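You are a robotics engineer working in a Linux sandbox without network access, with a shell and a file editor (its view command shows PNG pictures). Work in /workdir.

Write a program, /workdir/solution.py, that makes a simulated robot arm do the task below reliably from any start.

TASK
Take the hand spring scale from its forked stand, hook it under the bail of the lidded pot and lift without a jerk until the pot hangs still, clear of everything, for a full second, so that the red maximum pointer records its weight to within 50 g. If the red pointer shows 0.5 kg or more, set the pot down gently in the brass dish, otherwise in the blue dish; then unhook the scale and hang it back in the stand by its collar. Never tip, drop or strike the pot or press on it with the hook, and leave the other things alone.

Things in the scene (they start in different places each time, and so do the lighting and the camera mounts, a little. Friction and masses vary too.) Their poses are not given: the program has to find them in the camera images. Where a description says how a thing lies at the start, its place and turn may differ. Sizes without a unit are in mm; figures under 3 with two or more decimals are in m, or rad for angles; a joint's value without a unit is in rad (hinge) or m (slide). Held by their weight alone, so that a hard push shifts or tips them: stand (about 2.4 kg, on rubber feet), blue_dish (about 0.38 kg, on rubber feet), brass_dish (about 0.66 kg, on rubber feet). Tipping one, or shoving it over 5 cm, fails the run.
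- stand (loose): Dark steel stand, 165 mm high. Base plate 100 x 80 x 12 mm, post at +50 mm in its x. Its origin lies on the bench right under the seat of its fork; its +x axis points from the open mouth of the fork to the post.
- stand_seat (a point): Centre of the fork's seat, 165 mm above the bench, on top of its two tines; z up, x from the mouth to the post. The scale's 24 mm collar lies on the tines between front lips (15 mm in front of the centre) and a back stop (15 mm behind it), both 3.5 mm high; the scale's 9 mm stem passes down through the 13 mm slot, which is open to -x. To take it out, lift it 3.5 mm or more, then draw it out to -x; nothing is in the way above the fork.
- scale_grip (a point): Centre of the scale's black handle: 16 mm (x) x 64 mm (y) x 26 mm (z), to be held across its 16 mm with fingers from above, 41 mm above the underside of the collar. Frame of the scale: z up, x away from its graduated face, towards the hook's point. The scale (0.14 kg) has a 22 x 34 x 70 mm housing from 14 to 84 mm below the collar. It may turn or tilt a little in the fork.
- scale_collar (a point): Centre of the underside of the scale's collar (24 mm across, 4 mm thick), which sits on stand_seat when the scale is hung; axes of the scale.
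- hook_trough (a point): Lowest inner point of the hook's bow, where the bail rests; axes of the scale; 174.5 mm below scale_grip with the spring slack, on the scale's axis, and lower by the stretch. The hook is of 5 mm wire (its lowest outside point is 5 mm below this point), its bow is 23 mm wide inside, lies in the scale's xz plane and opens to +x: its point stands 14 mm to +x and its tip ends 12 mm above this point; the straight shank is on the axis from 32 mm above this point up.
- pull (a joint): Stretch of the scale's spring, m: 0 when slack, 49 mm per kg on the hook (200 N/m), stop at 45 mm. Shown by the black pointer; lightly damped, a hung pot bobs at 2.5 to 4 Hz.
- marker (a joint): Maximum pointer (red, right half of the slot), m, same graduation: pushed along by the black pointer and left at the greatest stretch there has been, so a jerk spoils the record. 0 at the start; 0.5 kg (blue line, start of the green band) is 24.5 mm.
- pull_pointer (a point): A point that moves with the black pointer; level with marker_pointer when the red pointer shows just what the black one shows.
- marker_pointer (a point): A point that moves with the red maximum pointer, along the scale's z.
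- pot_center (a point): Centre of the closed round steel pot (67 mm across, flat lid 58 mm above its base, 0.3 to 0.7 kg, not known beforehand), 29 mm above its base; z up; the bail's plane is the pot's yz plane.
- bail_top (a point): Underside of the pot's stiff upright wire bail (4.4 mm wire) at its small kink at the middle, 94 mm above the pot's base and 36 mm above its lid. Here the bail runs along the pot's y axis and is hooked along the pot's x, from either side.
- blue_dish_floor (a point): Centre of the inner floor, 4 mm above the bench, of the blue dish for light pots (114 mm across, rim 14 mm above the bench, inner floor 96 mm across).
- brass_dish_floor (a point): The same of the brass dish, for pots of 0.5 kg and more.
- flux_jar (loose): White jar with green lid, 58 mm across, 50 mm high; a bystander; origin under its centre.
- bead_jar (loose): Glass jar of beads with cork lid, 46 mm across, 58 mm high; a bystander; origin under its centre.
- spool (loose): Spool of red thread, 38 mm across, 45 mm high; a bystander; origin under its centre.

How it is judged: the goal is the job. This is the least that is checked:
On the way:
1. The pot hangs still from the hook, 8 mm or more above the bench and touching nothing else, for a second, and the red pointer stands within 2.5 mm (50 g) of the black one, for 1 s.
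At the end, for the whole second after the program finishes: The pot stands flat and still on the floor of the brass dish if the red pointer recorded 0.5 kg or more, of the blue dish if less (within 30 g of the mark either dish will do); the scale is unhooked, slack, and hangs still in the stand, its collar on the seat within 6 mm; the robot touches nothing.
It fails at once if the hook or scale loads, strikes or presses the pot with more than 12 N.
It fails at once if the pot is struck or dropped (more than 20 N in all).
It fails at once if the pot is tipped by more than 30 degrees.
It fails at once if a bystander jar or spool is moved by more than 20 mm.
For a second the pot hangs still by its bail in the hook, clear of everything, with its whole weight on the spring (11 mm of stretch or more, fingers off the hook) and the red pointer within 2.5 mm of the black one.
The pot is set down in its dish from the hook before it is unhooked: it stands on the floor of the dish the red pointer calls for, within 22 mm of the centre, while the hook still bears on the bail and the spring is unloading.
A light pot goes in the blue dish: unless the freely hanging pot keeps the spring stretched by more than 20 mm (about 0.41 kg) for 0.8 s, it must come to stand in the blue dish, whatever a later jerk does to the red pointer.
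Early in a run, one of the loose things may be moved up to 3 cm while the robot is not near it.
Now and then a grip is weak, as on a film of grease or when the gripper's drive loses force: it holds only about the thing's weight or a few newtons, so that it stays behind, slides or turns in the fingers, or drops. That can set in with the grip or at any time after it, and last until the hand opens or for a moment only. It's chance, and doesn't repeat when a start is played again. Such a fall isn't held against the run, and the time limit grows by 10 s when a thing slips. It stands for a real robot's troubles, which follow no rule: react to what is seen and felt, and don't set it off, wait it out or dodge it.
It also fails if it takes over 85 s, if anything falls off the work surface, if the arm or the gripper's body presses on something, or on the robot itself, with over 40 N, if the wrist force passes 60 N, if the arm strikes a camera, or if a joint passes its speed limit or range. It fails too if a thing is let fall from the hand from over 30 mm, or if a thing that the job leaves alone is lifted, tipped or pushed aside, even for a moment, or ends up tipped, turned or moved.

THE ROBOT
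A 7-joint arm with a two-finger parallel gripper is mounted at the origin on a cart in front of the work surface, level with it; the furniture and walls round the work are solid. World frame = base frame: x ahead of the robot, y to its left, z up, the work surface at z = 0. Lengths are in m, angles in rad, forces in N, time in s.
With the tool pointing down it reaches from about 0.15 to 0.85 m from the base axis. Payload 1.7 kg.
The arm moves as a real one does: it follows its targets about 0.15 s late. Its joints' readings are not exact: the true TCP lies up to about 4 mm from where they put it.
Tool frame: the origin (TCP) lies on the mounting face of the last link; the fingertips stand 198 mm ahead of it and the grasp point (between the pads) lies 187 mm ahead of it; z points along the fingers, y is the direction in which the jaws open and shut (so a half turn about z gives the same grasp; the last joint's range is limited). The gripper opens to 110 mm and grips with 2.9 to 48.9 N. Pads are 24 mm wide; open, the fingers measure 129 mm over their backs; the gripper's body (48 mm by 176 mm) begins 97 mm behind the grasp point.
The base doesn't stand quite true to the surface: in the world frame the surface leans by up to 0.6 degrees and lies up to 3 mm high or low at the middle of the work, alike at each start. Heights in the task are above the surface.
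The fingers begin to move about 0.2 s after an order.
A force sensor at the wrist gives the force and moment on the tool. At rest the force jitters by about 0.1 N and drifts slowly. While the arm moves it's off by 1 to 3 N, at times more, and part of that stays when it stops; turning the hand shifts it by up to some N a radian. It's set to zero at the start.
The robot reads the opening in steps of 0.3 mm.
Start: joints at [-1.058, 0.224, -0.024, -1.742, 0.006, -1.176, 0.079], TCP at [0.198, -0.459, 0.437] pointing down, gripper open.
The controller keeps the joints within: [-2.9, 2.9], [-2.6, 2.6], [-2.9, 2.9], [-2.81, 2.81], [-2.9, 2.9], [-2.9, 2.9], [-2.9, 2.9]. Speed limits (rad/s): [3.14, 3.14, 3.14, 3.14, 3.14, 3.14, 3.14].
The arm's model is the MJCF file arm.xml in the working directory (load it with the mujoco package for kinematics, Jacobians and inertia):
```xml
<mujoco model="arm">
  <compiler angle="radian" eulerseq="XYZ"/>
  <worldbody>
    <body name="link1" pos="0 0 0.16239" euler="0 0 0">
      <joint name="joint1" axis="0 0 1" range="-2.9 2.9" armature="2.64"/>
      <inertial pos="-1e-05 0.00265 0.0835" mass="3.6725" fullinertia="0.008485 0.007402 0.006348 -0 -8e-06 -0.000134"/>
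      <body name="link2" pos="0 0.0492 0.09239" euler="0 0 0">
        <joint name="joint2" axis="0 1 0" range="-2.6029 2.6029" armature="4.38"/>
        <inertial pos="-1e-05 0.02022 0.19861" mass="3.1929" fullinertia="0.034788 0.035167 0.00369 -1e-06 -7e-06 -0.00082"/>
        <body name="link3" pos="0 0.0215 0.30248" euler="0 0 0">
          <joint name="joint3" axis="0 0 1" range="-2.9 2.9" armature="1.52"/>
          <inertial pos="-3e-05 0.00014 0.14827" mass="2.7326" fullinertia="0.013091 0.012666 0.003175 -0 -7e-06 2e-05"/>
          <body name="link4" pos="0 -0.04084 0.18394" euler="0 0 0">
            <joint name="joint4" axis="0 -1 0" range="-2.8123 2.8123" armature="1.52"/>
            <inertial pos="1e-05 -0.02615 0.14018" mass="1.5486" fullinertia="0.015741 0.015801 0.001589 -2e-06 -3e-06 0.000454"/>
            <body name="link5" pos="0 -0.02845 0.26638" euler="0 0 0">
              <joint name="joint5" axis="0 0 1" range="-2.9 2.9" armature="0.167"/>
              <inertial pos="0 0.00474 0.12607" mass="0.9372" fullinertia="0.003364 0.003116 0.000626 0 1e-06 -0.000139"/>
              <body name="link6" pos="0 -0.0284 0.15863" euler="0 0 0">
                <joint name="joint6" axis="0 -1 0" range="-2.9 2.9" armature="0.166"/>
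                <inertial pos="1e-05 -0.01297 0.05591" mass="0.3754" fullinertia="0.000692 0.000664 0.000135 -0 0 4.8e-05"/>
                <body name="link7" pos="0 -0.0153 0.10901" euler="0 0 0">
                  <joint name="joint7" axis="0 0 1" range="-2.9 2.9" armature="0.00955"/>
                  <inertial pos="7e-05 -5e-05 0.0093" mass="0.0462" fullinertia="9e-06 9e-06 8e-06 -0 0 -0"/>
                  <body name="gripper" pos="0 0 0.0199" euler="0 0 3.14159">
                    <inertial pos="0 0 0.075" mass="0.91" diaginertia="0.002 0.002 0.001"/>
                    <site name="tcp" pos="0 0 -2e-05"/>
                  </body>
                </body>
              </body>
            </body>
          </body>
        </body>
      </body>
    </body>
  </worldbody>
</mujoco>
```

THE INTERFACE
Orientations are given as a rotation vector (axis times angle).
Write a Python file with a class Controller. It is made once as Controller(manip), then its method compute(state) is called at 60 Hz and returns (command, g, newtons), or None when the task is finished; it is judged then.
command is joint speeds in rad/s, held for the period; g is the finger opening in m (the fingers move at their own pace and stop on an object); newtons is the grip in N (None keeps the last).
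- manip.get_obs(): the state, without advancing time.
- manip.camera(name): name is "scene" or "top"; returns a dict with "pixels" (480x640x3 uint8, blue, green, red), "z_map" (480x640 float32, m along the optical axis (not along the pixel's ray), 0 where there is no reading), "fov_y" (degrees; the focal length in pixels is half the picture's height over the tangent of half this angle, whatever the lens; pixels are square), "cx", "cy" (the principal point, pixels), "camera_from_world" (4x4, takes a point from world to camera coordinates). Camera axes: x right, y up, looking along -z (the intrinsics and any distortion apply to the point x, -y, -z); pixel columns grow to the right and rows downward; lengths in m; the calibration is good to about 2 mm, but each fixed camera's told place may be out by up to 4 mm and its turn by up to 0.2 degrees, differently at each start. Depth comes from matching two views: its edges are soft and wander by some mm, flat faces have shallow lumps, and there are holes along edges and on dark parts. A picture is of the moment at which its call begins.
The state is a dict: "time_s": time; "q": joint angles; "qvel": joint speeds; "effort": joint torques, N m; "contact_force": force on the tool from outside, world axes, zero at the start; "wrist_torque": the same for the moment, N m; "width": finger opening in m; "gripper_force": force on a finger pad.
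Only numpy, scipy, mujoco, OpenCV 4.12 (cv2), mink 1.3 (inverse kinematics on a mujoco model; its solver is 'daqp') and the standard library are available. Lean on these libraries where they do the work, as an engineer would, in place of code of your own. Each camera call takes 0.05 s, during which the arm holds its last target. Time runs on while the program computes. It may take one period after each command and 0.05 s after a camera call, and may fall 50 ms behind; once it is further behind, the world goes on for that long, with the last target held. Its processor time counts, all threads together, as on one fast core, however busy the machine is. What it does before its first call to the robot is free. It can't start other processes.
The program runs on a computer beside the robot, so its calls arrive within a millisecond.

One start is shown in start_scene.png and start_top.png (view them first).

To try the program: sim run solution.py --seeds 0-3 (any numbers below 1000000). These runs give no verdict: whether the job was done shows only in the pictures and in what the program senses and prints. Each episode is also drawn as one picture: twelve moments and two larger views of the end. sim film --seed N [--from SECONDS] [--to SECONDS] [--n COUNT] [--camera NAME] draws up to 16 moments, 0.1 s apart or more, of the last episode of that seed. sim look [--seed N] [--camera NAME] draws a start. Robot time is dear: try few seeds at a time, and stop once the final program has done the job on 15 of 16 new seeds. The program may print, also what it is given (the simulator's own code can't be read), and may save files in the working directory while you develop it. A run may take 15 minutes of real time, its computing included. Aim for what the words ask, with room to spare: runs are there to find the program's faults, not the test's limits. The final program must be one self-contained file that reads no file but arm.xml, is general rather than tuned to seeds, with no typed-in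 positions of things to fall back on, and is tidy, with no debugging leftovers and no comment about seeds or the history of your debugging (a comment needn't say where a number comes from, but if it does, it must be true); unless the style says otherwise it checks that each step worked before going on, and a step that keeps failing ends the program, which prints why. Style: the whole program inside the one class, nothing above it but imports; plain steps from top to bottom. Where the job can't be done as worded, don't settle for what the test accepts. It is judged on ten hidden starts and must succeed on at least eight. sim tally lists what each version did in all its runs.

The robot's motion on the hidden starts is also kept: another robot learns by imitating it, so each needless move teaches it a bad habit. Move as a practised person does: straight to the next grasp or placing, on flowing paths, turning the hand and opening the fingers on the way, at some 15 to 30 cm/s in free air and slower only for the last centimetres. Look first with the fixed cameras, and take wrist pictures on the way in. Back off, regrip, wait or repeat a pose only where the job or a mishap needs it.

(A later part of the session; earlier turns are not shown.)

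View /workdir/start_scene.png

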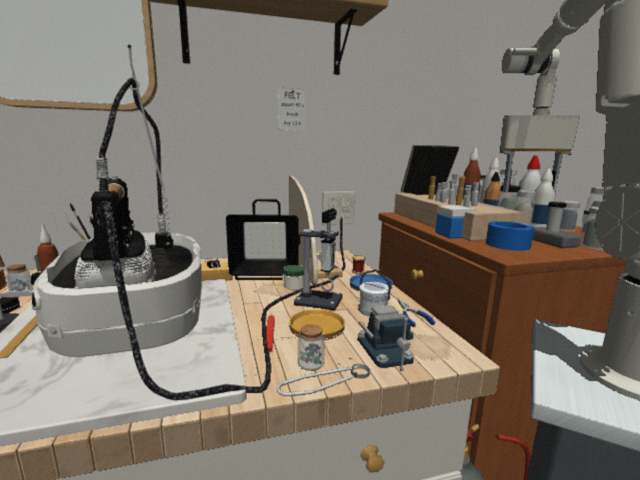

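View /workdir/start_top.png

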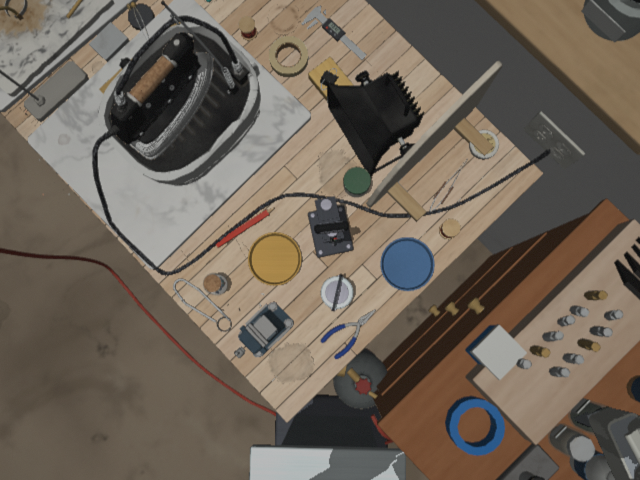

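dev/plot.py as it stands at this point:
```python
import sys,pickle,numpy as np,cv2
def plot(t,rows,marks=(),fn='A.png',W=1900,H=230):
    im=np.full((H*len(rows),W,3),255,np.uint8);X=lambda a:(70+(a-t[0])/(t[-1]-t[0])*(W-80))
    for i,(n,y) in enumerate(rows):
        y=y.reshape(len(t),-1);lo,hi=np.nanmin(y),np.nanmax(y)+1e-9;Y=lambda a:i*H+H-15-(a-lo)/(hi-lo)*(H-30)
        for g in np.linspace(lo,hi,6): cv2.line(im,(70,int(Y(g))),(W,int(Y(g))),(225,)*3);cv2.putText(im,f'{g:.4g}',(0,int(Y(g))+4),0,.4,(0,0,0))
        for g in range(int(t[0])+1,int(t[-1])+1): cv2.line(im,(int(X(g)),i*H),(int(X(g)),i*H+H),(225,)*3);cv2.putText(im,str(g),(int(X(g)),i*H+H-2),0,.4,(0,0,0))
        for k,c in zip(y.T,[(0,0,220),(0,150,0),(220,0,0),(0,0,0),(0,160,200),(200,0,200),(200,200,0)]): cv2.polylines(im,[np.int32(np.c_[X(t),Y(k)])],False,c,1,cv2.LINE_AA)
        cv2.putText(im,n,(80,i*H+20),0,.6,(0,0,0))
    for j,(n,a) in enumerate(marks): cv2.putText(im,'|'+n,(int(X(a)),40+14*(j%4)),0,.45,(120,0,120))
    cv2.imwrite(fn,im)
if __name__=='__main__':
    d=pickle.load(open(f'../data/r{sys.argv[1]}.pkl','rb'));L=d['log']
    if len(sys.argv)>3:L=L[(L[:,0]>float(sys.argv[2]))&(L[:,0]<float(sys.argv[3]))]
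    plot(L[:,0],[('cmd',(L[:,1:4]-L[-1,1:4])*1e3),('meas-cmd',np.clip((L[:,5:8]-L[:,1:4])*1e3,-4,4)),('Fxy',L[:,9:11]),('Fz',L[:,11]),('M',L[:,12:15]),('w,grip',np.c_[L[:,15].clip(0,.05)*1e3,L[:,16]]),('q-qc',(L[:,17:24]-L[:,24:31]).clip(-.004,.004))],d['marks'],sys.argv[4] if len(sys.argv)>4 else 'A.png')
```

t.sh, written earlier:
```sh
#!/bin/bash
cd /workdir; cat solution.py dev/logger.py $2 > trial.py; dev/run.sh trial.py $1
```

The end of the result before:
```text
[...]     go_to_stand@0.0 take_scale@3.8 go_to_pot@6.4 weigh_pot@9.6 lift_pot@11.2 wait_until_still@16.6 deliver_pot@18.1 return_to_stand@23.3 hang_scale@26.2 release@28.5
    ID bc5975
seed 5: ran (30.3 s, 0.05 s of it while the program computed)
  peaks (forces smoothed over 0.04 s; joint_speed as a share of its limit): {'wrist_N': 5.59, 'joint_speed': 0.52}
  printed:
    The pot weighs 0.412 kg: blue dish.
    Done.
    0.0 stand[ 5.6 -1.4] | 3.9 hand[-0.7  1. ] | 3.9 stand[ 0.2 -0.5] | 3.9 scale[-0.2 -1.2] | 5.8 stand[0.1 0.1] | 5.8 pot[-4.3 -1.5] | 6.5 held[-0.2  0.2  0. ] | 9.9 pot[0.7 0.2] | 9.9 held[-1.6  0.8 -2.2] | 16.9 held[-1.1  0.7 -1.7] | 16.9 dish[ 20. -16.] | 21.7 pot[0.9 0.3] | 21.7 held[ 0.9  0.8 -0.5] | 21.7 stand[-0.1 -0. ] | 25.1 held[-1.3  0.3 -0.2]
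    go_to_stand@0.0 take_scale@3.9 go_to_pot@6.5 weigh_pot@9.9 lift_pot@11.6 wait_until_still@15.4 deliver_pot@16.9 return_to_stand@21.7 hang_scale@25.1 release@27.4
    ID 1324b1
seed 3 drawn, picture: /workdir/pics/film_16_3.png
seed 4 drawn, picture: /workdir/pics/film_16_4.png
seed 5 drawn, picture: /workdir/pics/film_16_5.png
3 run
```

```bash
cd /workdir/dev; python3 plot.py 3; python3 plot.py 5 0 40 B.png
```

View /workdir/dev/A.png

View /workdir/dev/B.png

View /workdir/pics/film_16_5.png

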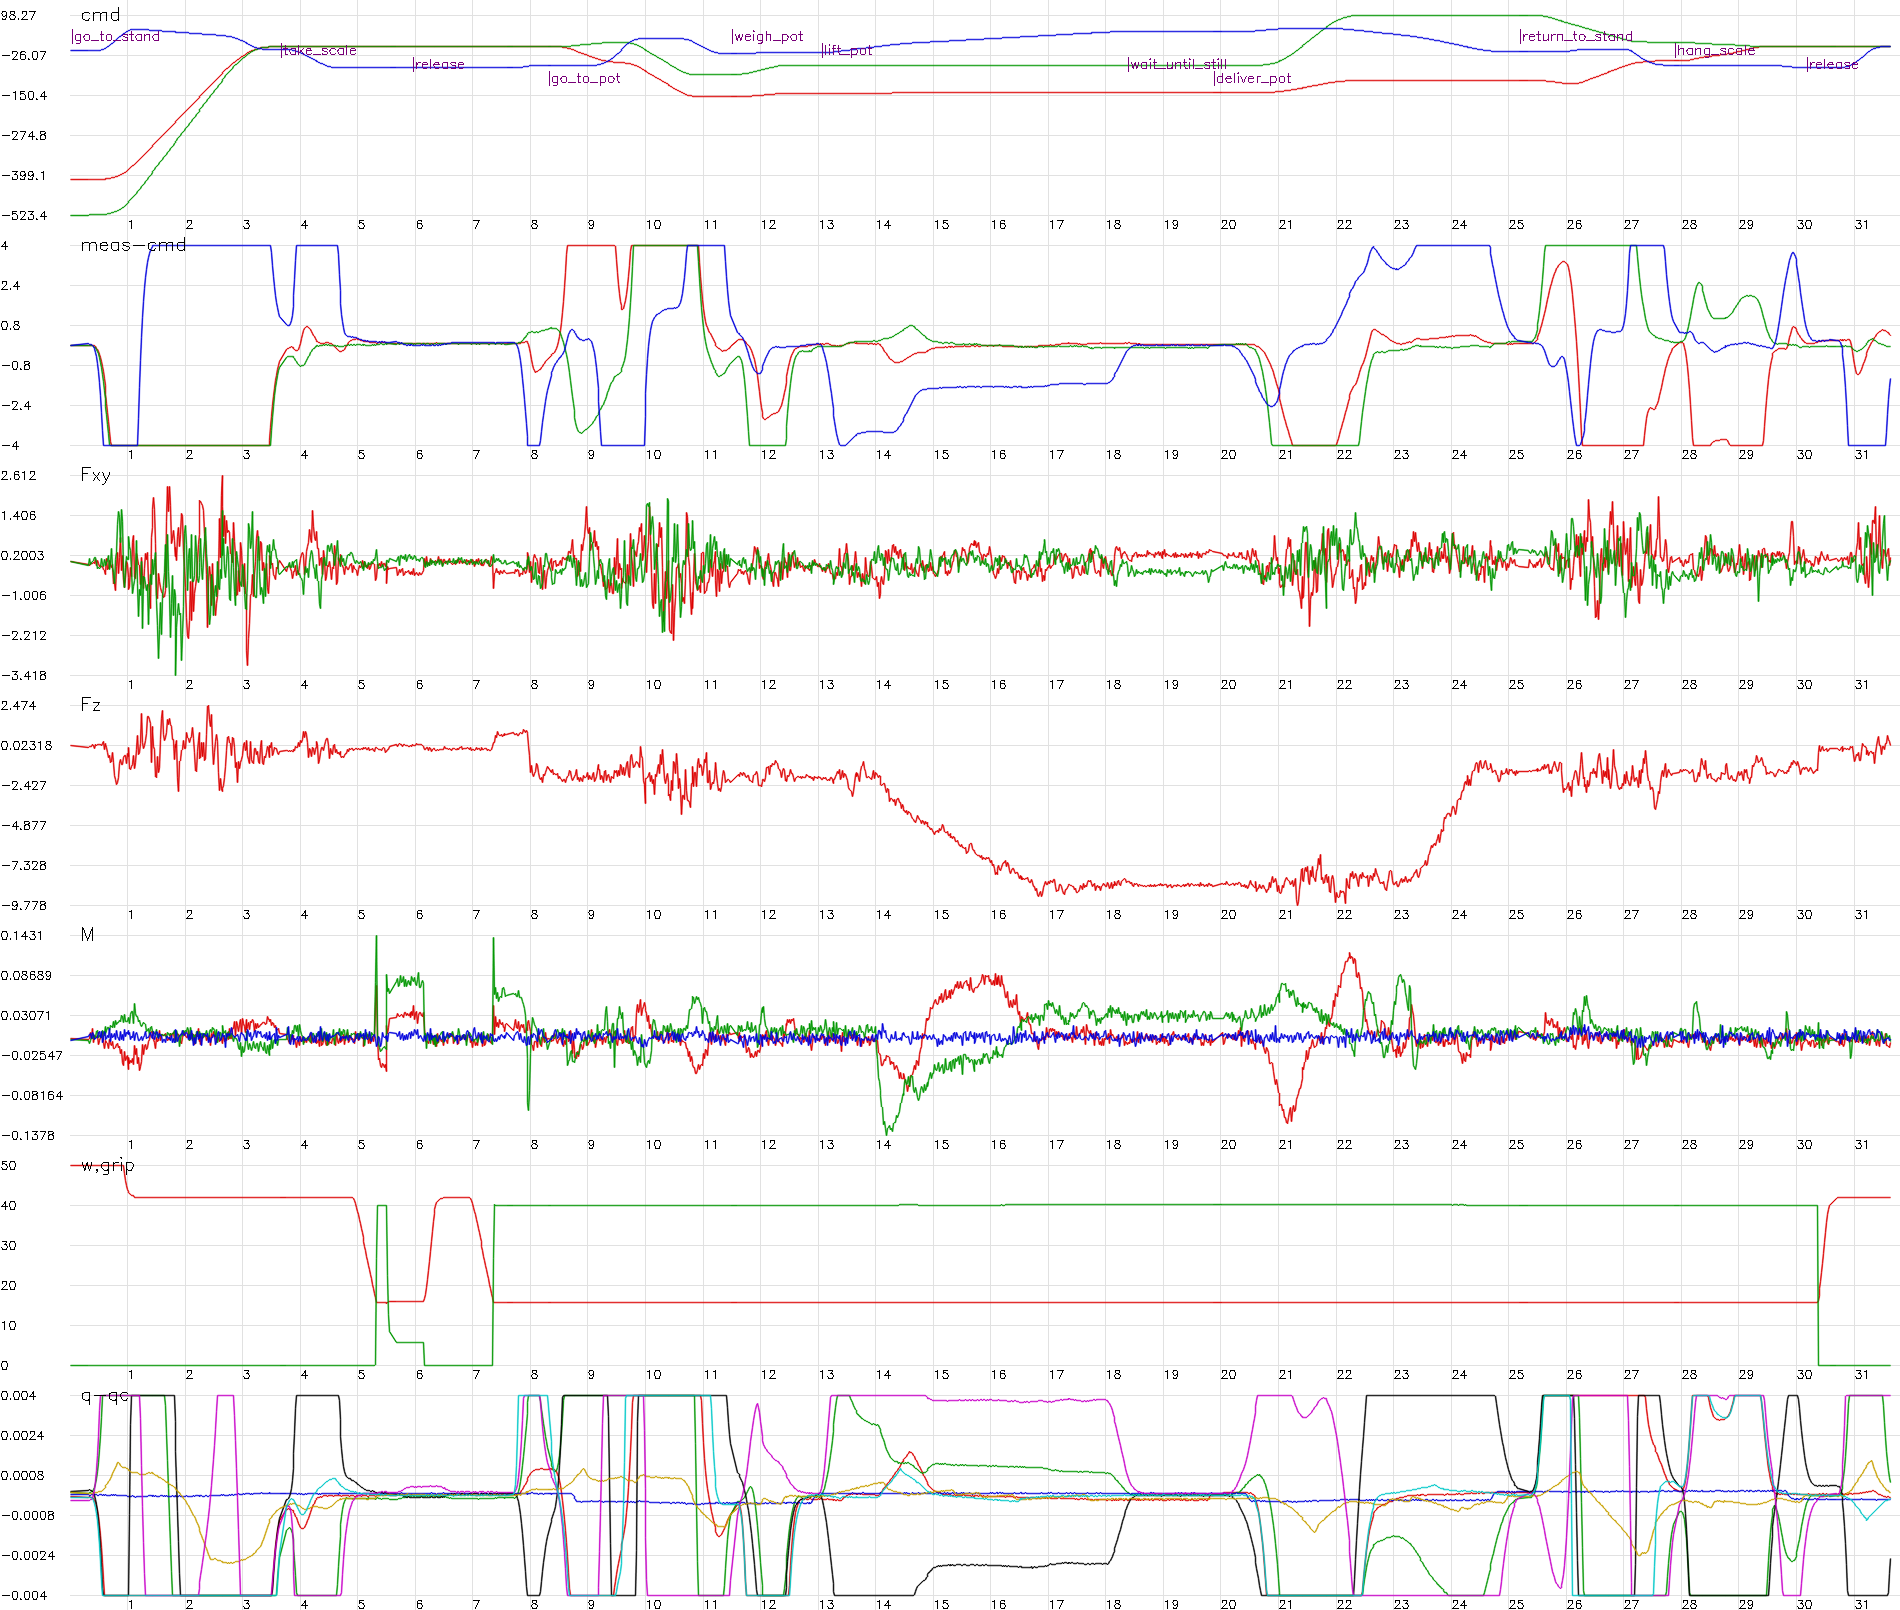

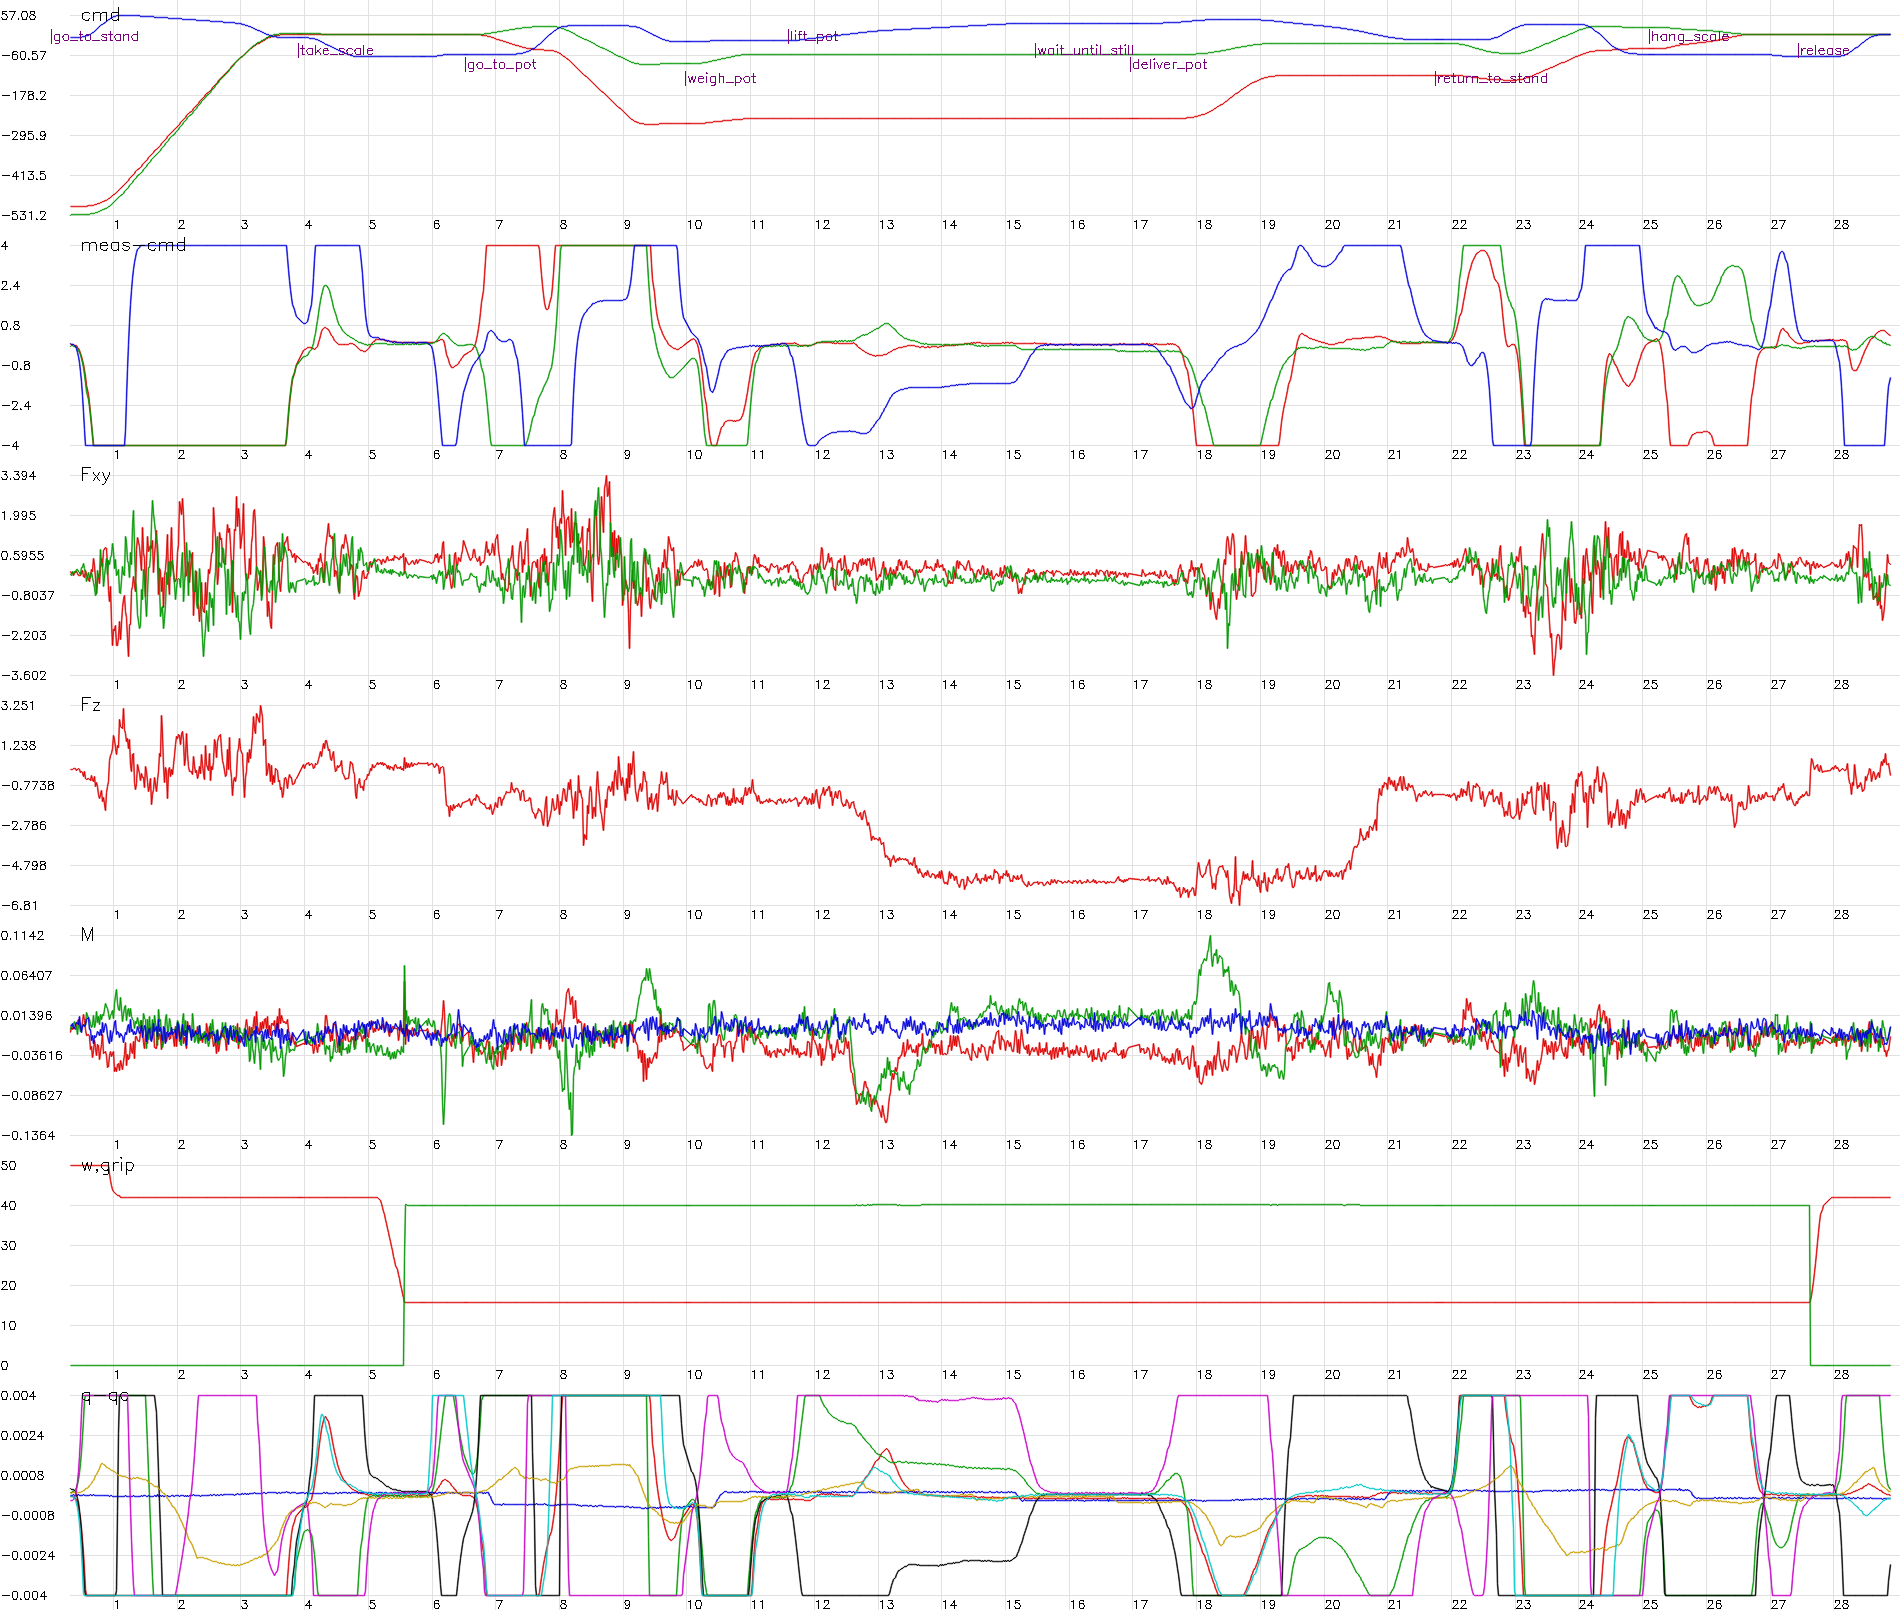

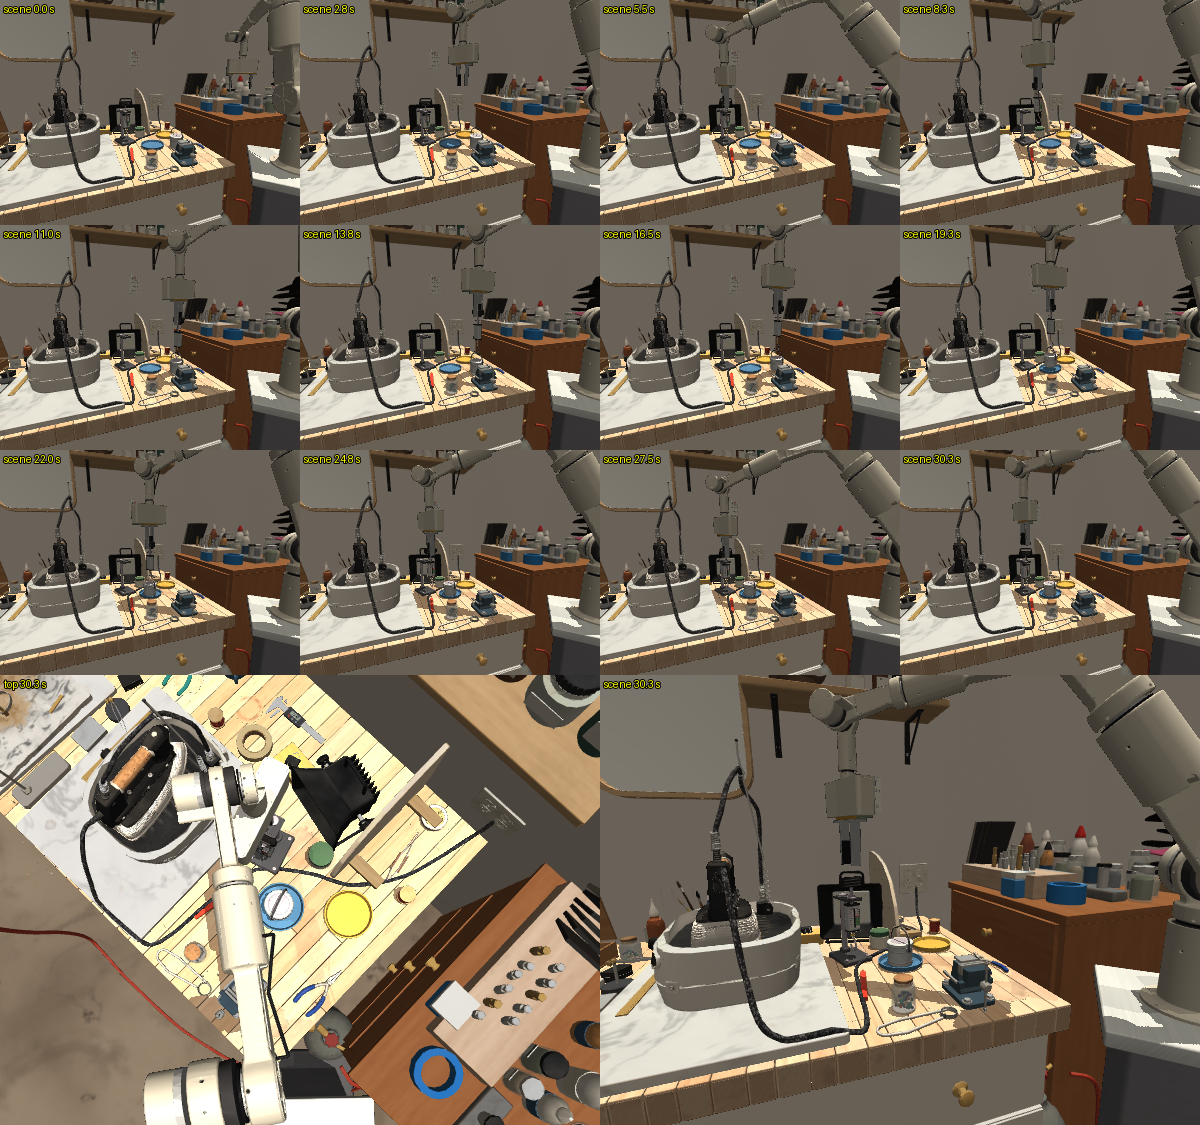

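```bash
cd /workdir; dev/t.sh 6-11
```

```text
seed 6: ran (29.15 s, 0.07 s of it while the program computed)
  peaks (forces smoothed over 0.04 s; joint_speed as a share of its limit): {'wrist_N': 4.86, 'joint_speed': 0.5}
  printed:
    The pot weighs 0.338 kg: blue dish.
    Done.
    0.0 stand[0.5 2. ] | 3.7 hand[3.1 2.4] | 3.7 stand[-0.2  0.4] | 3.7 scale[0.9 0.4] | 5.6 stand[-0.1 -0.5] | 5.6 pot[-16.5  -6.4] | 6.3 held[-0.3  0.1 -0.5] | 9.4 pot[ 0.3 -0.1] | 9.4 held[-0.1 -3.  -1.5] | 16.2 held[-0.6 -3.1 -1.5] | 16.2 dish[-4. -1.] | 20.9 pot[1.8 1.7] | 20.9 held[-0.9 -2.8 -0.5] | 20.9 stand[-1.1 -0.8] | 24.0 held[ 0.8  0.2 -0. ]
    go_to_stand@0.0 take_scale@3.7 go_to_pot@6.3 weigh_pot@9.4 lift_pot@11.0 wait_until_still@14.7 deliver_pot@16.2 return_to_stand@20.9 hang_scale@24.0 release@26.3
    ID e2baae
seed 7: ran (30.36 s, 0.06 s of it while the program computed)
  peaks (forces smoothed over 0.04 s; joint_speed as a share of its limit): {'wrist_N': 5.06, 'joint_speed': 0.53}
  printed:
    The pot weighs 0.383 kg: blue dish.
    Done.
    0.0 stand[-2.3 -3.3] | 3.8 hand[1.2 1.7] | 3.8 stand[-0.6 -0.3] | 3.8 scale[0.1 0.8] | 5.7 stand[ 0.1 -0.4] | 5.7 pot[-2.   0.1] | 6.4 held[-0.8 -0.7  0. ] | 9.7 pot[ 0.1 -0. ] | 9.7 held[ 0.8 -2.2 -1.2] | 16.7 held[ 0.8 -1.5 -1. ] | 16.7 dish[-4. -1.] | 21.4 pot[-1.5 -0.1] | 21.4 held[ 0.8 -2.1 -1.5] | 21.4 stand[-0.2 -1. ] | 25.1 held[-0.7  0.2 -0.2]
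    go_to_stand@0.0 take_scale@3.8 go_to_pot@6.4 weigh_pot@9.7 lift_pot@11.3 wait_until_still@15.2 deliver_pot@16.7 return_to_stand@21.4 hang_scale@25.1 release@27.5
    ID 9729a0
seed 8: ran (29.71 s, 0.06 s of it while the program computed)
  peaks (forces smoothed over 0.04 s; joint_speed as a share of its limit): {'wrist_N': 5.05, 'joint_speed': 0.35}
  printed:
    The pot weighs 0.392 kg: blue dish.
    Done.
    0.0 stand[ 4.7 -2.6] | 3.6 hand[-0.9  2. ] | 3.6 stand[0.6 0.1] | 3.6 scale[-0.1  0.9] | 5.5 stand[-0.3  0. ] | 5.5 pot[14.6  6.7] | 6.2 held[-0.9  1.   0.5] | 9.2 pot[-0.5 -0.1] | 9.2 held[-1.9 -2.1 -1. ] | 16.2 held[-1.4 -1.6 -0.7] | 16.2 dish[ 2. -1.] | 21.3 pot[ 1.5 -0.9] | 21.3 held[ 0.2 -1.3 -0.5] | 21.3 stand[-0.7 -1.4] | 24.5 held[0.  0.4 0.3]
    go_to_stand@0.0 take_scale@3.6 go_to_pot@6.2 weigh_pot@9.2 lift_pot@10.8 wait_until_still@14.7 deliver_pot@16.2 return_to_stand@21.3 hang_scale@24.5 release@26.8
    ID 99d2cb
seed 9: ran (31.08 s, 0.07 s of it while the program computed)
  peaks (forces smoothed over 0.04 s; joint_speed as a share of its limit): {'wrist_N': 7.57, 'joint_speed': 0.42}
  printed:
    The pot weighs 0.608 kg: brass dish.
    Done.
    0.0 stand[-9.  -2.7] | 3.7 hand[8.4 4. ] | 3.7 stand[ 0.  -0.2] | 3.7 scale[-0.1  0.7] | 5.6 stand[-0.7 -0.4] | 5.6 pot[-13.8  21.3] | 6.3 held[-1.7 -0.7 -2.7] | 9.3 pot[-0.3 -0. ] | 9.3 held[-0.4  0.4 -4. ] | 17.4 held[-0.   0.7 -4. ] | 17.4 dish[-10.  -1.] | 22.7 pot[ 1.4 -0.4] | 22.7 held[-0.3 -1.1 -3.5] | 22.7 stand[-0.3 -0.6] | 25.9 held[ 0.4 -0.4 -2.7]
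    go_to_stand@0.0 take_scale@3.7 go_to_pot@6.3 weigh_pot@9.3 lift_pot@10.8 wait_until_still@15.9 deliver_pot@17.4 return_to_stand@22.7 hang_scale@25.9 release@28.2
    ID 9ba74a
seed 10: ran (30.84 s, 0.06 s of it while the program computed)
  peaks (forces smoothed over 0.04 s; joint_speed as a share of its limit): {'wrist_N': 7.82, 'joint_speed': 0.38}
  printed:
    The pot weighs 0.657 kg: brass dish.
    Done.
    0.0 stand[-3.6 -1.9] | 3.7 hand[1.8 3.3] | 3.7 stand[0.  0.1] | 3.7 scale[0.5 0.4] | 5.7 stand[-0.2 -0.6] | 5.7 pot[-0.1  1.4] | 6.4 held[-1.4  0.3  0.3] | 9.3 pot[-0.2 -0.2] | 9.3 held[-0.1 -1.4 -1.2] | 17.5 held[-0.6 -0.4 -1.5] | 17.5 dish[  5. -22.] | 22.7 pot[0.2 1.2] | 22.7 held[-0.8  0.  -0.7] | 22.7 stand[-0.5 -0.7] | 25.7 held[-0.1 -0.4 -0.2]
    go_to_stand@0.0 take_scale@3.7 go_to_pot@6.4 weigh_pot@9.3 lift_pot@10.8 wait_until_still@16.0 deliver_pot@17.5 return_to_stand@22.7 hang_scale@25.7 release@28.0
    ID f68da6
seed 11: ran (32.84 s, 0.06 s of it while the program computed)
  peaks (forces smoothed over 0.04 s; joint_speed as a share of its limit): {'wrist_N': 5.26, 'joint_speed': 0.56}
  printed:
    The scale stayed behind; gripping again.
    The pot weighs 0.408 kg: blue dish.
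    Done.
    0.0 stand[2.5 2.3] | 3.7 hand[-5.7 -0.4] | 3.7 stand[-0.9  0.1] | 3.7 scale[-0.8  0.2] | 5.7 stand[-1.2 -0.1] | 5.7 pot[  4.9 -21.4] | 7.7 stand[-0.6 -0. ] | 7.7 pot[ 0.4 -0.3] | 8.4 held[ 0.4  0.1 -0.5] | 12.1 pot[0.4 0.3] | 12.1 held[ 2.   4.3 -1.5] | 19.1 held[ 2.   2.9 -1.7] | 19.1 dish[5. 2.] | 23.8 pot[6.1 2.6] | 23.8 held[ 2.3  1.6 -1.7] | 23.8 stand[ 3.4 -0.9] | 27.6 held[ 1.1 -0.6 -0.7]
    go_to_stand@0.0 take_scale@3.7 release@6.0 go_to_pot@8.4 weigh_pot@12.1 lift_pot@13.7 wait_until_still@17.6 deliver_pot@19.1 return_to_stand@23.8 hang_scale@27.6 release@30.0
    ID 990e5c
seed 6 drawn, picture: /workdir/pics/film_22_6.png
seed 7 drawn, picture: /workdir/pics/film_22_7.png
seed 8 drawn, picture: /workdir/pics/film_22_8.png
seed 9 drawn, picture: /workdir/pics/film_22_9.png
seed 10 drawn, picture: /workdir/pics/film_22_10.png
seed 11 drawn, picture: /workdir/pics/film_22_11.png
6 run
```

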